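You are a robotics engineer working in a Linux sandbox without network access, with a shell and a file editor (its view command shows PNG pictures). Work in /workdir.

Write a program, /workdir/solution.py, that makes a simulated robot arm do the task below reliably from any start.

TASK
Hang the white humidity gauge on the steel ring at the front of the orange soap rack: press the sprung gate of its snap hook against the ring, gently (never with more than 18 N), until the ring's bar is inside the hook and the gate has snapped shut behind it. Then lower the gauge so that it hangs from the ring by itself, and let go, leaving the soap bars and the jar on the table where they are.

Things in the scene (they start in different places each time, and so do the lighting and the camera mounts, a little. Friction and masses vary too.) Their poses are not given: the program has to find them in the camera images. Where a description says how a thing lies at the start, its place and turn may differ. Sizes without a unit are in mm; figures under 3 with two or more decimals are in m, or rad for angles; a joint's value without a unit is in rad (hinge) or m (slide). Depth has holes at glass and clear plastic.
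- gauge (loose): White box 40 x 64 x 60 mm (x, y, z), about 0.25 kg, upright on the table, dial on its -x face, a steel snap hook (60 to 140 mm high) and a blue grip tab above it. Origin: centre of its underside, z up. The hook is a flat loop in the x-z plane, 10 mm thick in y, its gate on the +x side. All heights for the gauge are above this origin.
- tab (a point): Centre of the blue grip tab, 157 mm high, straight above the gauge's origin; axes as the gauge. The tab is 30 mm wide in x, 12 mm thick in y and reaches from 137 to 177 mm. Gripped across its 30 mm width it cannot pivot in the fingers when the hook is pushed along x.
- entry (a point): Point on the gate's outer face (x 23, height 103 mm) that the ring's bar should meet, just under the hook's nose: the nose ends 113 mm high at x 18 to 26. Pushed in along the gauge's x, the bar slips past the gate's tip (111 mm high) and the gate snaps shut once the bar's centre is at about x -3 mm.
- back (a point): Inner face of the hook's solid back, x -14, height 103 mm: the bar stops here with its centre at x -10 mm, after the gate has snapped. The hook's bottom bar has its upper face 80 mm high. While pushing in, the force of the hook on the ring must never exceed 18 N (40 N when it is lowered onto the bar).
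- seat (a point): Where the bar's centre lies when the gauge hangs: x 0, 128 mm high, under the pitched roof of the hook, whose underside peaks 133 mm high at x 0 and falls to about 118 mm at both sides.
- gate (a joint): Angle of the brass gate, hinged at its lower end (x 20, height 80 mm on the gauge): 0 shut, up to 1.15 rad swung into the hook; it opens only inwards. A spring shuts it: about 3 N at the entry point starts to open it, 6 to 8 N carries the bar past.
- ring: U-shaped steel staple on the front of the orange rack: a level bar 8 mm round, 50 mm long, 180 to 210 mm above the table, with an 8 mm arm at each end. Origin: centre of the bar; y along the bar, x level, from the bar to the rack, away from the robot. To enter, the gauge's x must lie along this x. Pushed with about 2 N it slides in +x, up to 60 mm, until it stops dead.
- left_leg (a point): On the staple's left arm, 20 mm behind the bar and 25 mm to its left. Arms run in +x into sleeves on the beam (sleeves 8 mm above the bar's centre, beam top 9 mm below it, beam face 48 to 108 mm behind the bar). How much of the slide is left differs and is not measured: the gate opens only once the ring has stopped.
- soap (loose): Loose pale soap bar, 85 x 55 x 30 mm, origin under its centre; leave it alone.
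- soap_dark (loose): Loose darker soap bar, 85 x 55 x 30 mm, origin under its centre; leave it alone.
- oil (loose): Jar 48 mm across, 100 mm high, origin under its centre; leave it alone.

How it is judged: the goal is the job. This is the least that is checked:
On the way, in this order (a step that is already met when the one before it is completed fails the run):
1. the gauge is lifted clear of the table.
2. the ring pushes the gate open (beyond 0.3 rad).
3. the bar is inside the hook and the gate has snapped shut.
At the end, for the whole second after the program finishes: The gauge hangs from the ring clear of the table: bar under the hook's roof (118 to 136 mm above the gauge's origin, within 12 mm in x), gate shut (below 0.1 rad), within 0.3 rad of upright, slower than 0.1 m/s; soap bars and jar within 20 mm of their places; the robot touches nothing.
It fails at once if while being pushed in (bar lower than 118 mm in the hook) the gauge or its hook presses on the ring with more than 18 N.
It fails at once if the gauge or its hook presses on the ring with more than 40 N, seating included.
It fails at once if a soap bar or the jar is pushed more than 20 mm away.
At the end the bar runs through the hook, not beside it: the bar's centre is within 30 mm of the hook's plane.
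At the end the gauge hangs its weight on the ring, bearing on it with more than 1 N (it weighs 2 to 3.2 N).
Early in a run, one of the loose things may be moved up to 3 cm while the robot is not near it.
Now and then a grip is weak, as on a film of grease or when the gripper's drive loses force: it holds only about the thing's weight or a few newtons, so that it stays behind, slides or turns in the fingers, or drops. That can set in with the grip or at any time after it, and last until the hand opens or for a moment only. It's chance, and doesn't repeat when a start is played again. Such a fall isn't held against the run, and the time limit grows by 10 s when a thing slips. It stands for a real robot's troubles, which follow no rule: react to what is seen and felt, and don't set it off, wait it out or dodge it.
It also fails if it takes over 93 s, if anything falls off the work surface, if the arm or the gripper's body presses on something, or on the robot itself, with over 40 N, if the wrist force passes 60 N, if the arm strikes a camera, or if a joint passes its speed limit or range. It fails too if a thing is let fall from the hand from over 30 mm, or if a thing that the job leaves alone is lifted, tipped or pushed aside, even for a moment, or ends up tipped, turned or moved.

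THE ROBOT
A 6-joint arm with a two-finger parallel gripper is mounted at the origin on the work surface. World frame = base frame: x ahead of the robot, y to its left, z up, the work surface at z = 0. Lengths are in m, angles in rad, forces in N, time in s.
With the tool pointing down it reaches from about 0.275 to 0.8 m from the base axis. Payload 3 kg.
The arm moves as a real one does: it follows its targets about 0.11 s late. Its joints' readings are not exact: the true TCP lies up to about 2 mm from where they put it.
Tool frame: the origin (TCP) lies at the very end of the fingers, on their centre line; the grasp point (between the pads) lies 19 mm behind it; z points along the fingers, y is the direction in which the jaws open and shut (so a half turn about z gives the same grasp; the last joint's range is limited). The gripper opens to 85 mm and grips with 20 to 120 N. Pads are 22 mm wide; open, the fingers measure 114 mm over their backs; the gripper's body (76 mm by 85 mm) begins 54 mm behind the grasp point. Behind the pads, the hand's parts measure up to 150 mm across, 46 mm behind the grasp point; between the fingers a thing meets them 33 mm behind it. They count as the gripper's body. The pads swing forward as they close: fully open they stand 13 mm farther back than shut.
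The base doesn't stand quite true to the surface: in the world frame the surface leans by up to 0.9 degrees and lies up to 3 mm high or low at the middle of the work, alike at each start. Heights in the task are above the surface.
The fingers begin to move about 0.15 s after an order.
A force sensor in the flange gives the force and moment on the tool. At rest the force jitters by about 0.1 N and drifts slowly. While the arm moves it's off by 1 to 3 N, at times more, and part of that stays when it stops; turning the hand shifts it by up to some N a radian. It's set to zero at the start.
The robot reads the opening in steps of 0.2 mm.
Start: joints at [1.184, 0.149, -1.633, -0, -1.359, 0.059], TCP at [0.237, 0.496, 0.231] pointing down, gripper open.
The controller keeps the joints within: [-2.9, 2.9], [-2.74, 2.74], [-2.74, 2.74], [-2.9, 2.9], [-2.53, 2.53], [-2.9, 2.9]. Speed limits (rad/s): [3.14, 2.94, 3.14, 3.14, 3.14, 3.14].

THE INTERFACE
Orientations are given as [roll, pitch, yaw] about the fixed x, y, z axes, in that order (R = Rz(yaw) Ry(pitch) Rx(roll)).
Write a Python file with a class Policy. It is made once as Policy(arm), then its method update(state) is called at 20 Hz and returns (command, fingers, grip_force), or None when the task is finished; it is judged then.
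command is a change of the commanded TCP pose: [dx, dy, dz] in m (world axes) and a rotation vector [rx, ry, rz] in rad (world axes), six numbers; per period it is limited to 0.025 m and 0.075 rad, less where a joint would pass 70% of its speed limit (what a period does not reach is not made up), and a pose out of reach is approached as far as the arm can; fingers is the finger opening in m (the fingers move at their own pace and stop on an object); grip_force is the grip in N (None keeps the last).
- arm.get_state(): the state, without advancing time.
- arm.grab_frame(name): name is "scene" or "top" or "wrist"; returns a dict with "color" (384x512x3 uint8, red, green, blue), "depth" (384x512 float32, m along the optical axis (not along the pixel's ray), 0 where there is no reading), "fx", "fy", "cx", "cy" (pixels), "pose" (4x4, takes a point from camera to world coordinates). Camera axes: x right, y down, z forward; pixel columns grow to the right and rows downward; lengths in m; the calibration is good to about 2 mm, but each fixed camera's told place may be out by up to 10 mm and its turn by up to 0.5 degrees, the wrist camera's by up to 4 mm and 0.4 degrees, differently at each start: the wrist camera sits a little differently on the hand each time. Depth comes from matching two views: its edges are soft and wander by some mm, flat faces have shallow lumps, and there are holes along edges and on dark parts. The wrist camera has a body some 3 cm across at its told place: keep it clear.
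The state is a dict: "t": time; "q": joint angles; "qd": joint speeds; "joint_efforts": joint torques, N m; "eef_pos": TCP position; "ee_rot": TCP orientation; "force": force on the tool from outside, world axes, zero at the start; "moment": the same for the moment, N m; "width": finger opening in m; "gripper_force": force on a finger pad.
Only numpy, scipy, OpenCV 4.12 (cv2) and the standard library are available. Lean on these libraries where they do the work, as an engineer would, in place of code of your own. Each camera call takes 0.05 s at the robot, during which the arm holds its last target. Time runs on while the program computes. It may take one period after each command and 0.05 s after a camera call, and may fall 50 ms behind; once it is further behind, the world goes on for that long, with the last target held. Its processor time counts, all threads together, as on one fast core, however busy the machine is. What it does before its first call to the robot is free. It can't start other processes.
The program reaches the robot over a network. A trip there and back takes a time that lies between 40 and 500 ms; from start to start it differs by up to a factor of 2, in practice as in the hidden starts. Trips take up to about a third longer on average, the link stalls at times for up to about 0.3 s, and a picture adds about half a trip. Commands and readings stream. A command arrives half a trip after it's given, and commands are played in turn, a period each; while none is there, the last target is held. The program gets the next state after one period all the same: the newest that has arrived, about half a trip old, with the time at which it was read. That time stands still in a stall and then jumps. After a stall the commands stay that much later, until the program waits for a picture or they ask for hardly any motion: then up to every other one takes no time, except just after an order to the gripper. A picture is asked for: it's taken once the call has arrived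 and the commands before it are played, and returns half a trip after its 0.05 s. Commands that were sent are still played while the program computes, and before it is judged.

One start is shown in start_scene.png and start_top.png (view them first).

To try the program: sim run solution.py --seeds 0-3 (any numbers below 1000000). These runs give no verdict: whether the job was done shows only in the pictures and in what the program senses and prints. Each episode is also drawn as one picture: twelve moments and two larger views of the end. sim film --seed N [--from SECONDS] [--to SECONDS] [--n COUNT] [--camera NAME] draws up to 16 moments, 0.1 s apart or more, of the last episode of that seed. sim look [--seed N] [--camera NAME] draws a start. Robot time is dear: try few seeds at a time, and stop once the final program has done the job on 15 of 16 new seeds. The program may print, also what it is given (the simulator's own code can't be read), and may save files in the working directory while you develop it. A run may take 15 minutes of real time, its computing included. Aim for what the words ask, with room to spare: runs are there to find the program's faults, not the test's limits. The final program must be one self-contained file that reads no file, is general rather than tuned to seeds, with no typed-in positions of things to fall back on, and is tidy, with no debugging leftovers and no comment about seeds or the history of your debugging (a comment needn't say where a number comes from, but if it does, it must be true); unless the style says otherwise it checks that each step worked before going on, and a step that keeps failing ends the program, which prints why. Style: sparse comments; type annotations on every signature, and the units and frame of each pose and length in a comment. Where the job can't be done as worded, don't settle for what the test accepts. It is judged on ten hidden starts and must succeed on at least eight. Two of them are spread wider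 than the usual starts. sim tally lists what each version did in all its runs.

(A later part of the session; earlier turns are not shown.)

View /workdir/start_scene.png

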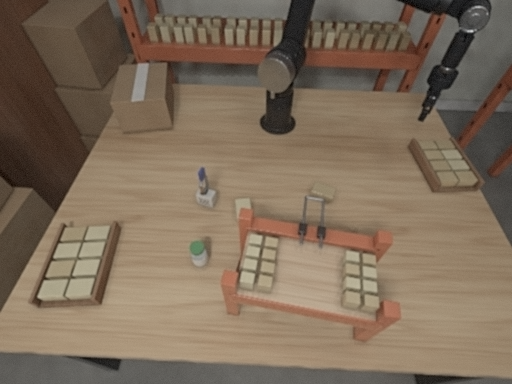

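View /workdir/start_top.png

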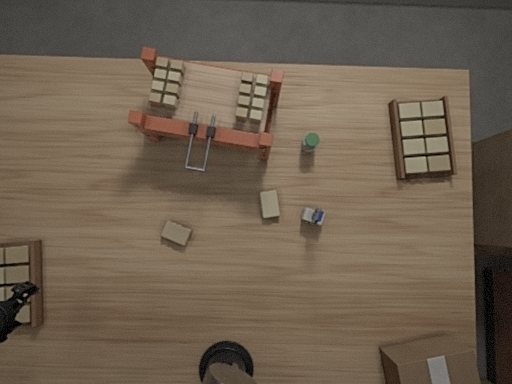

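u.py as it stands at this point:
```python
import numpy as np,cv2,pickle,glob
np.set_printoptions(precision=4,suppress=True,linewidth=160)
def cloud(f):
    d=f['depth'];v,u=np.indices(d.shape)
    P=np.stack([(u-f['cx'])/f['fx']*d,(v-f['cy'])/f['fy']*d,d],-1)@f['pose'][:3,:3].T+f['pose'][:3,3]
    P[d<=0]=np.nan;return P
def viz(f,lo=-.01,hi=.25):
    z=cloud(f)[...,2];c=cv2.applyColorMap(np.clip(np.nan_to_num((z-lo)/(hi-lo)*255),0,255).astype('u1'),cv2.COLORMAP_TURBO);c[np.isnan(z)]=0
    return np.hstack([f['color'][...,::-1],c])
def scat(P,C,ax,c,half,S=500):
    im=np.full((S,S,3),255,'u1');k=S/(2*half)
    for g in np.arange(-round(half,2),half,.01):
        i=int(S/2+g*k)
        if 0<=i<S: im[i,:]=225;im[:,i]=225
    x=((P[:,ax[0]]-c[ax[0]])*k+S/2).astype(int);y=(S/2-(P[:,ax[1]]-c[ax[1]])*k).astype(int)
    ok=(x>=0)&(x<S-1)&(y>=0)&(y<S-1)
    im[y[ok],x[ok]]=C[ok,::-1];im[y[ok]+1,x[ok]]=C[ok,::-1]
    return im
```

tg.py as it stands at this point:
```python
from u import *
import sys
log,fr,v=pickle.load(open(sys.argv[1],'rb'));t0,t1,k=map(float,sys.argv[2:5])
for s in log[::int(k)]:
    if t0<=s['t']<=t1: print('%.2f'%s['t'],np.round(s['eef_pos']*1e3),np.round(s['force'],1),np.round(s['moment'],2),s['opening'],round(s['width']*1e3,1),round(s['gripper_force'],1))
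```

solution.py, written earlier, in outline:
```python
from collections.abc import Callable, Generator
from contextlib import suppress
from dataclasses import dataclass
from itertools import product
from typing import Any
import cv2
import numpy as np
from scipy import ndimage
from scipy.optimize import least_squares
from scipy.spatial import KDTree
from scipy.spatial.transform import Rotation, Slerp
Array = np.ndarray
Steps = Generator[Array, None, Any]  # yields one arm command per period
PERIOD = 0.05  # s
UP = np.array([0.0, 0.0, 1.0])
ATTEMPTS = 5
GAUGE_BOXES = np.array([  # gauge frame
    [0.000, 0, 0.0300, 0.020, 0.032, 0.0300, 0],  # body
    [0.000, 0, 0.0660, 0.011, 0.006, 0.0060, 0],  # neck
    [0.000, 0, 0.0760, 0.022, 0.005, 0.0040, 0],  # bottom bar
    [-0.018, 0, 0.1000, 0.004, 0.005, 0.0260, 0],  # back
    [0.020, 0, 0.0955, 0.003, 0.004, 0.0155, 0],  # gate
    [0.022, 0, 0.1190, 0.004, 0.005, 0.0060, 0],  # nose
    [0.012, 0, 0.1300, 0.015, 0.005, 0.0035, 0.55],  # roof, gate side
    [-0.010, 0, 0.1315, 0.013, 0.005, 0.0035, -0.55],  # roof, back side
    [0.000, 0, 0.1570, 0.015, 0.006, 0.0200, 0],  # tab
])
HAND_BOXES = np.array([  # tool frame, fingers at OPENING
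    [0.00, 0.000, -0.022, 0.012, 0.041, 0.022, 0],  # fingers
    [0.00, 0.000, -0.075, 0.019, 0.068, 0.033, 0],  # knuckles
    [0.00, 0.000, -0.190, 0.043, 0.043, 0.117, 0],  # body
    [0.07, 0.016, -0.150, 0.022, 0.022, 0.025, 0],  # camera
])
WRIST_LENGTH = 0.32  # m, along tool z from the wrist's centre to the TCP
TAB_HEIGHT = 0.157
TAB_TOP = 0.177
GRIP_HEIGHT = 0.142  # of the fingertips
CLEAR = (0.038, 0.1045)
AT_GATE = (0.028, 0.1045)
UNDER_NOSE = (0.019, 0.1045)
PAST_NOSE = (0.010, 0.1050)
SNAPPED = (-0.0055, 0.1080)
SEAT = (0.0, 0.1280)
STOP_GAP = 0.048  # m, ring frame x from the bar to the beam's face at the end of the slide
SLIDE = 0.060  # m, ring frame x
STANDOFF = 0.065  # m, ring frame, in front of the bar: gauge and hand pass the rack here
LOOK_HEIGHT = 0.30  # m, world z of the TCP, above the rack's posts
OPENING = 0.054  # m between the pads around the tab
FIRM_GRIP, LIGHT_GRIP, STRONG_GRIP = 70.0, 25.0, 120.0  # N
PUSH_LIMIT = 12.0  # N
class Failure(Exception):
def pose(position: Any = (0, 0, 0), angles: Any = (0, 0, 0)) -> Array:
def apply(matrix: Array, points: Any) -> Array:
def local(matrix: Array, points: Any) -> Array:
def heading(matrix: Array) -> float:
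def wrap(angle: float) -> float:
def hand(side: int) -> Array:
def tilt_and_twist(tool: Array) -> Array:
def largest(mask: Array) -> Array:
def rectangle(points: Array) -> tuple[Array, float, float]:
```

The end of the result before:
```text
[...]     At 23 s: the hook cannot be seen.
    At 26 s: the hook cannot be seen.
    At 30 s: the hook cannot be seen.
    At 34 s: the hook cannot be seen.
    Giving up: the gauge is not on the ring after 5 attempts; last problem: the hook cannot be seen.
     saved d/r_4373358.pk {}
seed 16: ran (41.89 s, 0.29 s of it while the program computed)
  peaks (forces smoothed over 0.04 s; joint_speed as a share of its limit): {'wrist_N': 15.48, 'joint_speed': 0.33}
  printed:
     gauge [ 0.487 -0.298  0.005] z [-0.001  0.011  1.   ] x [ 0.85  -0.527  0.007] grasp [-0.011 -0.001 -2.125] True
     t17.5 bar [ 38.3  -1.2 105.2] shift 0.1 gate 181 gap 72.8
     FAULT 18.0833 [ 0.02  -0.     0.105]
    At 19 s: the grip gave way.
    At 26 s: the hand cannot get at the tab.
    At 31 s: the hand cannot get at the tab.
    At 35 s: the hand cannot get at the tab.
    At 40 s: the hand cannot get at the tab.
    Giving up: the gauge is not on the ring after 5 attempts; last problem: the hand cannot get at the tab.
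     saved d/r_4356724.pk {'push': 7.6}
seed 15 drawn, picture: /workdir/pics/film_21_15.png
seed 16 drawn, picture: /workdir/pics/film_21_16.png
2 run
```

```bash
cd /workdir; cat > fv.py <<'E'
from u import *
import sys
log,fr,v=pickle.load(open(sys.argv[1],'rb'));print([(i,f['name'],round(f['t'],1)) for i,f in enumerate(fr)])
I=[viz(fr[int(i)],0,.3) for i in sys.argv[3:]]
if len(I)%2:I.append(I[0]*0)
cv2.imwrite(sys.argv[2],np.vstack([np.hstack(I[i:i+2]) for i in range(0,len(I),2)]))
E
python3 fv.py d/r_4373358.pk m.png 3 4 5 6 8 9; python3 fv.py d/r_4356724.pk m1.png 7 8 10 11;python3 tg.py d/r_4373358.pk 8 20 5
```

View /workdir/m.png

View /workdir/m1.png

```text
[(0, 'wrist', 0.2), (1, 'top', 0.5), (2, 'wrist', 4.9), (3, 'wrist', 6.9), (4, 'wrist', 8.3), (5, 'wrist', 14.8), (6, 'wrist', 18.8), (7, 'wrist', 20.2), (8, 'wrist', 21.7), (9, 'wrist', 22.8), (10, 'wrist', 23.4), (11, 'wrist', 24.0), (12, 'wrist', 25.1), (13, 'wrist', 26.4), (14, 'wrist', 27.0), (15, 'wrist', 27.6), (16, 'wrist', 28.8), (17, 'wrist', 30.0), (18, 'wrist', 30.6), (19, 'wrist', 31.2), (20, 'wrist', 32.3), (21, 'wrist', 33.6), (22, 'wrist', 34.2)]
[(0, 'wrist', 0.2), (1, 'top', 0.6), (2, 'wrist', 4.9), (3, 'wrist', 7.2), (4, 'wrist', 8.8), (5, 'wrist', 12.0), (6, 'wrist', 17.5), (7, 'wrist', 19.5), (8, 'wrist', 21.9), (9, 'wrist', 23.1), (10, 'wrist', 24.8), (11, 'wrist', 26.2), (12, 'wrist', 26.8), (13, 'wrist', 28.0), (14, 'wrist', 29.2), (15, 'wrist', 30.6), (16, 'wrist', 31.2), (17, 'wrist', 32.4), (18, 'wrist', 33.7), (19, 'wrist', 35.0), (20, 'wrist', 35.7), (21, 'wrist', 36.9), (22, 'wrist', 38.2), (23, 'wrist', 39.6), (24, 'wrist', 40.4)]
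8.36 [ 573. -153.  214.] [-1.2 -3.   1.3] [ 0.05 -0.07 -0.07] 0.054 53.9 0.0
8.61 [ 574. -153.  214.] [-1.5 -3.   1.2] [ 0.06 -0.06 -0.08] 0.054 53.9 0.0
8.86 [ 570. -148.  218.] [-1.7 -3.   0.3] [ 0.04 -0.03 -0.07] 0.054 53.9 0.0
9.11 [ 565. -147.  240.] [-0.1 -3.4  0.4] [-0.15 -0.02 -0.07] 0.054 53.9 0.0
9.36 [ 561. -147.  255.] [-0.8 -2.9 -1.1] [-0.21  0.03 -0.06] 0.054 53.9 0.0
9.61 [ 561. -148.  256.] [-1.8 -2.3 -0.5] [-0.21  0.02 -0.06] 0.054 53.9 0.0
9.86 [ 562. -150.  227.] [-1.3 -2.3  0.3] [-0.26  0.01 -0.09] 0.054 53.9 0.0
10.10 [ 561. -150.  198.] [-1.3 -2.9  0.6] [-0.28 -0.   -0.08] 0.054 53.9 0.0
10.36 [ 561. -150.  192.] [-1.3 -2.9 -0.2] [-0.21  0.01 -0.06] 0.054 53.9 0.0
10.61 [ 561. -143.  174.] [-1.3 -3.5  0.7] [-0.25  0.01 -0.08] 0.054 53.9 0.0
10.86 [ 562. -132.  157.] [-0.9 -3.  -0.4] [-0.26 -0.   -0.09] 0.0 53.9 0.0
11.10 [ 563. -130.  155.] [-1.9 -3.2  0.6] [-0.26 -0.01 -0.11] 0.0 53.9 0.0
11.36 [ 563. -130.  155.] [-8.9 -5.9 30.6] [1.85 1.88 0.55] 0.0 27.5 116.5
11.61 [ 563. -130.  155.] [-9.  -5.6 30.5] [1.82 1.9  0.55] 0.0 27.5 116.5
11.86 [ 562. -130.  155.] [-6.7 -6.4 25.3] [1.24 1.21 0.29] 0.0 27.5 116.7
12.11 [ 560. -129.  165.] [-2.7 -3.2 -2.9] [-0.49  0.06 -0.1 ] 0.0 27.3 118.3
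12.36 [ 563. -129.  194.] [-1.7 -2.2 -1.8] [-0.44  0.02 -0.08] 0.0 27.3 118.4
12.61 [ 563. -130.  202.] [-0.7 -3.5 -2.2] [-0.48 -0.07 -0.13] 0.0 27.3 118.5
12.86 [ 538. -120.  201.] [-0.7 -2.2 -3.1] [-0.41  0.04 -0.07] 0.0 27.3 118.5
13.11 [ 504. -112.  202.] [-1.8 -3.4 -2.9] [-0.44  0.03 -0.09] 0.0 27.3 118.5
13.36 [ 471. -104.  202.] [-1.6 -2.3 -2.5] [-0.45  0.08 -0.04] 0.0 27.3 118.5
13.61 [ 456. -104.  201.] [-1.6 -3.6 -2.7] [-0.46  0.04 -0.08] 0.0 27.3 118.5
13.86 [445. -99. 199.] [-0.7 -2.8 -3. ] [-0.47  0.   -0.08] 0.0 27.3 118.4
14.11 [429. -90. 200.] [-2.2 -3.  -3. ] [-0.39  0.08 -0.08] 0.0 27.3 118.5
14.36 [429. -87. 200.] [-1.3 -3.1 -2.7] [-0.42  0.09 -0.07] 0.0 27.3 118.5
14.90 [430. -86. 200.] [-1.4 -2.8 -2.7] [-0.46  0.02 -0.08] 0.0 27.3 118.5
15.15 [430. -86. 200.] [-1.1 -3.  -2.6] [-0.45  0.01 -0.08] 0.0 27.3 118.5
15.40 [431. -87. 191.] [-0.2 -2.9 -1. ] [-0.5  -0.   -0.06] 0.0 27.3 118.5
15.65 [428. -85. 175.] [-1.1 -2.4 -2.8] [-0.47  0.03 -0.06] 0.0 27.3 118.5
15.90 [427. -83. 168.] [-1.3 -2.8 -2.6] [-0.45  0.04 -0.06] 0.0 27.3 118.5
16.15 [427. -84. 165.] [-1.4 -2.5 -2.3] [-0.47  0.02 -0.09] 0.0 27.3 118.5
16.40 [427. -85. 162.] [-2.1 -2.5 -2.4] [-0.48  0.02 -0.1 ] 0.0 27.3 118.5
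16.65 [427. -85. 159.] [-0.9 -3.1 -1.9] [-0.47  0.03 -0.08] 0.054 27.3 118.5
16.90 [427. -85. 157.] [-0.5 -3.9 -2.1] [-0.48  0.04 -0.07] 0.054 27.3 118.5
17.15 [427. -85. 157.] [-0.7 -3.8  0.5] [-0.24  0.02 -0.07] 0.054 53.4 0.0
17.40 [427. -85. 157.] [-1.  -3.5  0.5] [-0.25  0.01 -0.07] 0.054 53.9 0.0
17.65 [427. -85. 157.] [-0.7 -3.2  0.3] [-0.25  0.   -0.07] 0.054 53.9 0.0
17.90 [425. -89. 166.] [-1.3 -2.4  0.4] [-0.29  0.   -0.08] 0.054 53.9 0.0
18.15 [ 426. -101.  191.] [-1.3 -2.7 -0.4] [-0.26  0.01 -0.07] 0.054 53.9 0.0
18.40 [ 425. -110.  209.] [-1.  -3.3 -0.9] [-0.21  0.03 -0.08] 0.054 53.9 0.0
18.94 [ 424. -111.  211.] [-1.3 -2.5 -0. ] [-0.25  0.01 -0.08] 0.054 53.9 0.0
19.19 [ 424. -111.  213.] [-1.4 -2.9 -0.7] [-0.24  0.   -0.08] 0.054 53.9 0.0
19.44 [ 424. -111.  241.] [-1.5 -2.7 -0.1] [-0.26  0.01 -0.08] 0.054 53.9 0.0
19.69 [ 425. -111.  284.] [-1.1 -2.7  0.3] [-0.22  0.01 -0.08] 0.054 53.9 0.0
19.94 [ 424. -111.  300.] [-1.1 -2.9 -0.3] [-0.21  0.03 -0.07] 0.054 53.9 0.0
```

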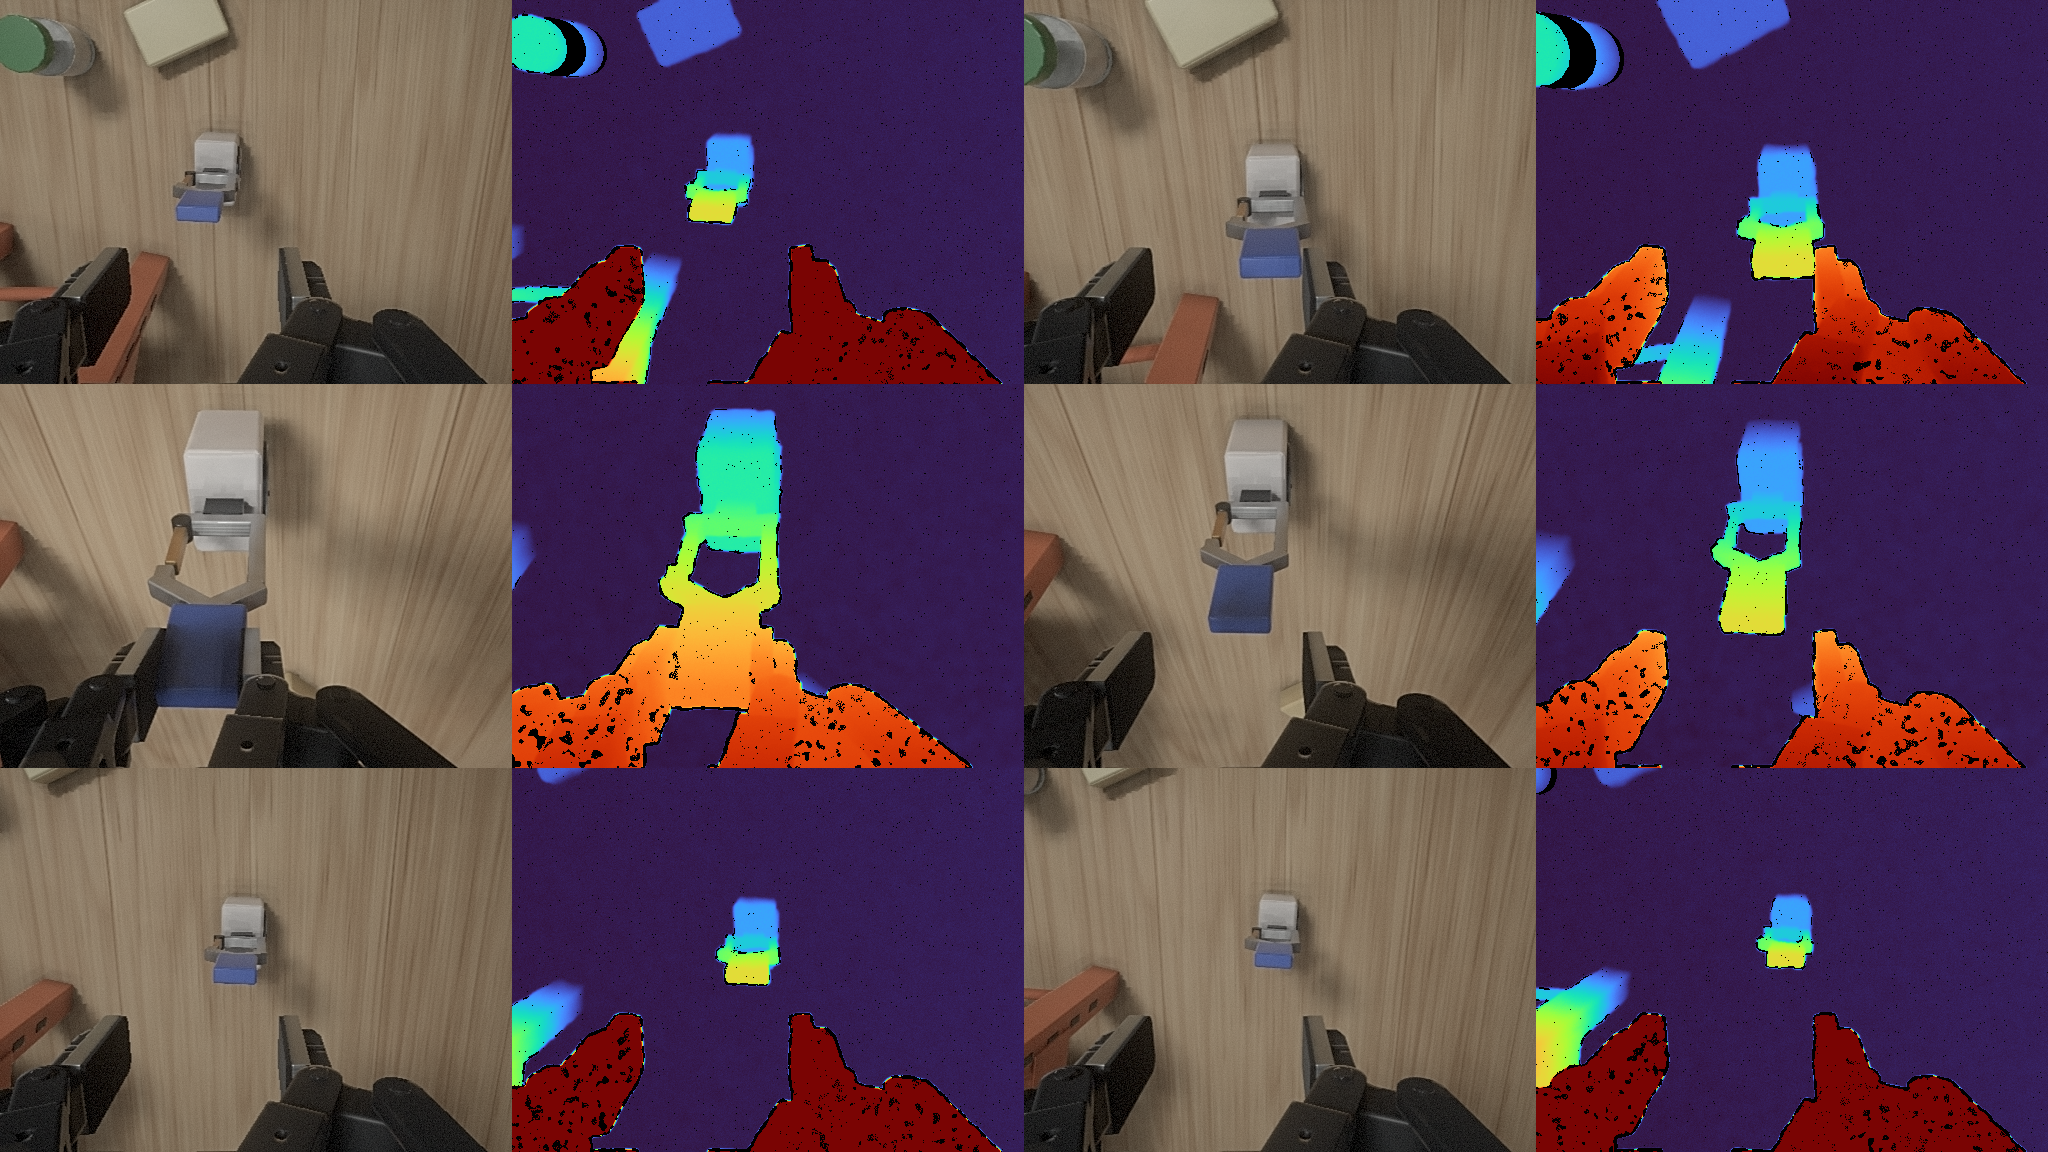

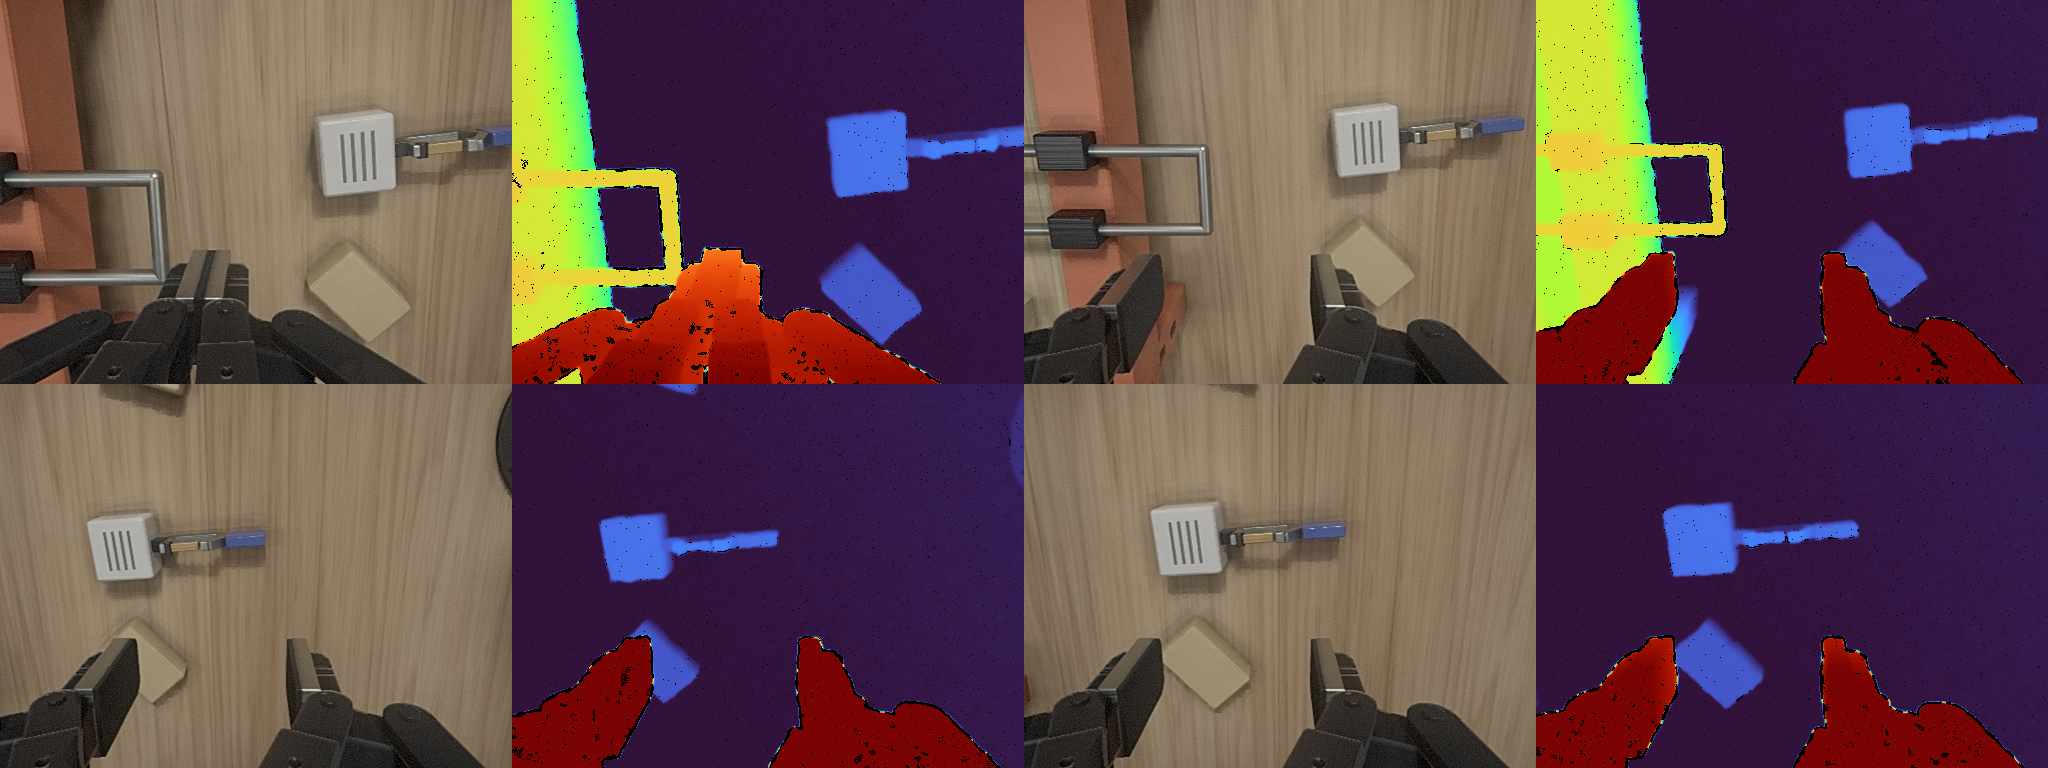

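```bash
cd /workdir; cat > off2.py <<'E'
from u import *
import solution as S,time
for n,I in (('d/r_4373358.pk',(3,4,8,9)),('d/r_4406091.pk',(3,4)),('d/r_4356724.pk',(10,11))):
  log,fr,v=pickle.load(open(n,'rb'))
  for i in I:
    V=S.View(fr[i]);T=V.camera@np.linalg.inv(v['mount']);V.hide_hand(T,.054);g=S.find_gauge(V);O=S.find_obstacles(V,g)
    o=O[np.linalg.norm(O-S.apply(g,.157*S.UP),axis=1)<.12]
    print(n,i,g[:3,3],g[:3,2],S.apply(g,.157*S.UP),len(o),'\n',S.local(T,o)[::max(1,len(o)//5)])
E
python3 off2.py
```

```text
d/r_4373358.pk 3 [ 0.5624 -0.133   0.0035] [0.0107 0.004  0.9999] [ 0.5641 -0.1323  0.1605] 0 
 []
d/r_4373358.pk 4 [ 0.5643 -0.1341  0.0034] [-0.0125  0.0024  0.9999] [ 0.5623 -0.1337  0.1604] 1 
 [[-0.0237  0.0051 -0.0352]]
d/r_4373358.pk 8 [ 0.4302 -0.0868  0.0041] [-0.0098  0.      1.    ] [ 0.4286 -0.0868  0.1611] 0 
 []
d/r_4373358.pk 9 [ 0.4299 -0.0865  0.0039] [-0.0043  0.001   1.    ] [ 0.4293 -0.0864  0.1609] 0 
 []
d/r_4406091.pk 3 [ 0.5506 -0.3065  0.004 ] [-0.0009  0.012   0.9999] [ 0.5505 -0.3046  0.1609] 0 
 []
d/r_4406091.pk 4 [ 0.5497 -0.3056  0.0039] [0.0045 0.0143 0.9999] [ 0.5504 -0.3033  0.1609] 0 
 []
d/r_4356724.pk 10 [0.4938 0.1225 0.0196] [-0.9961 -0.0777  0.0407] [0.3374 0.1103 0.026 ] 0 
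 []
d/r_4356724.pk 11 [0.4941 0.1226 0.0199] [-0.9962 -0.0786  0.0383] [0.3377 0.1103 0.0259] 0 
 []
```

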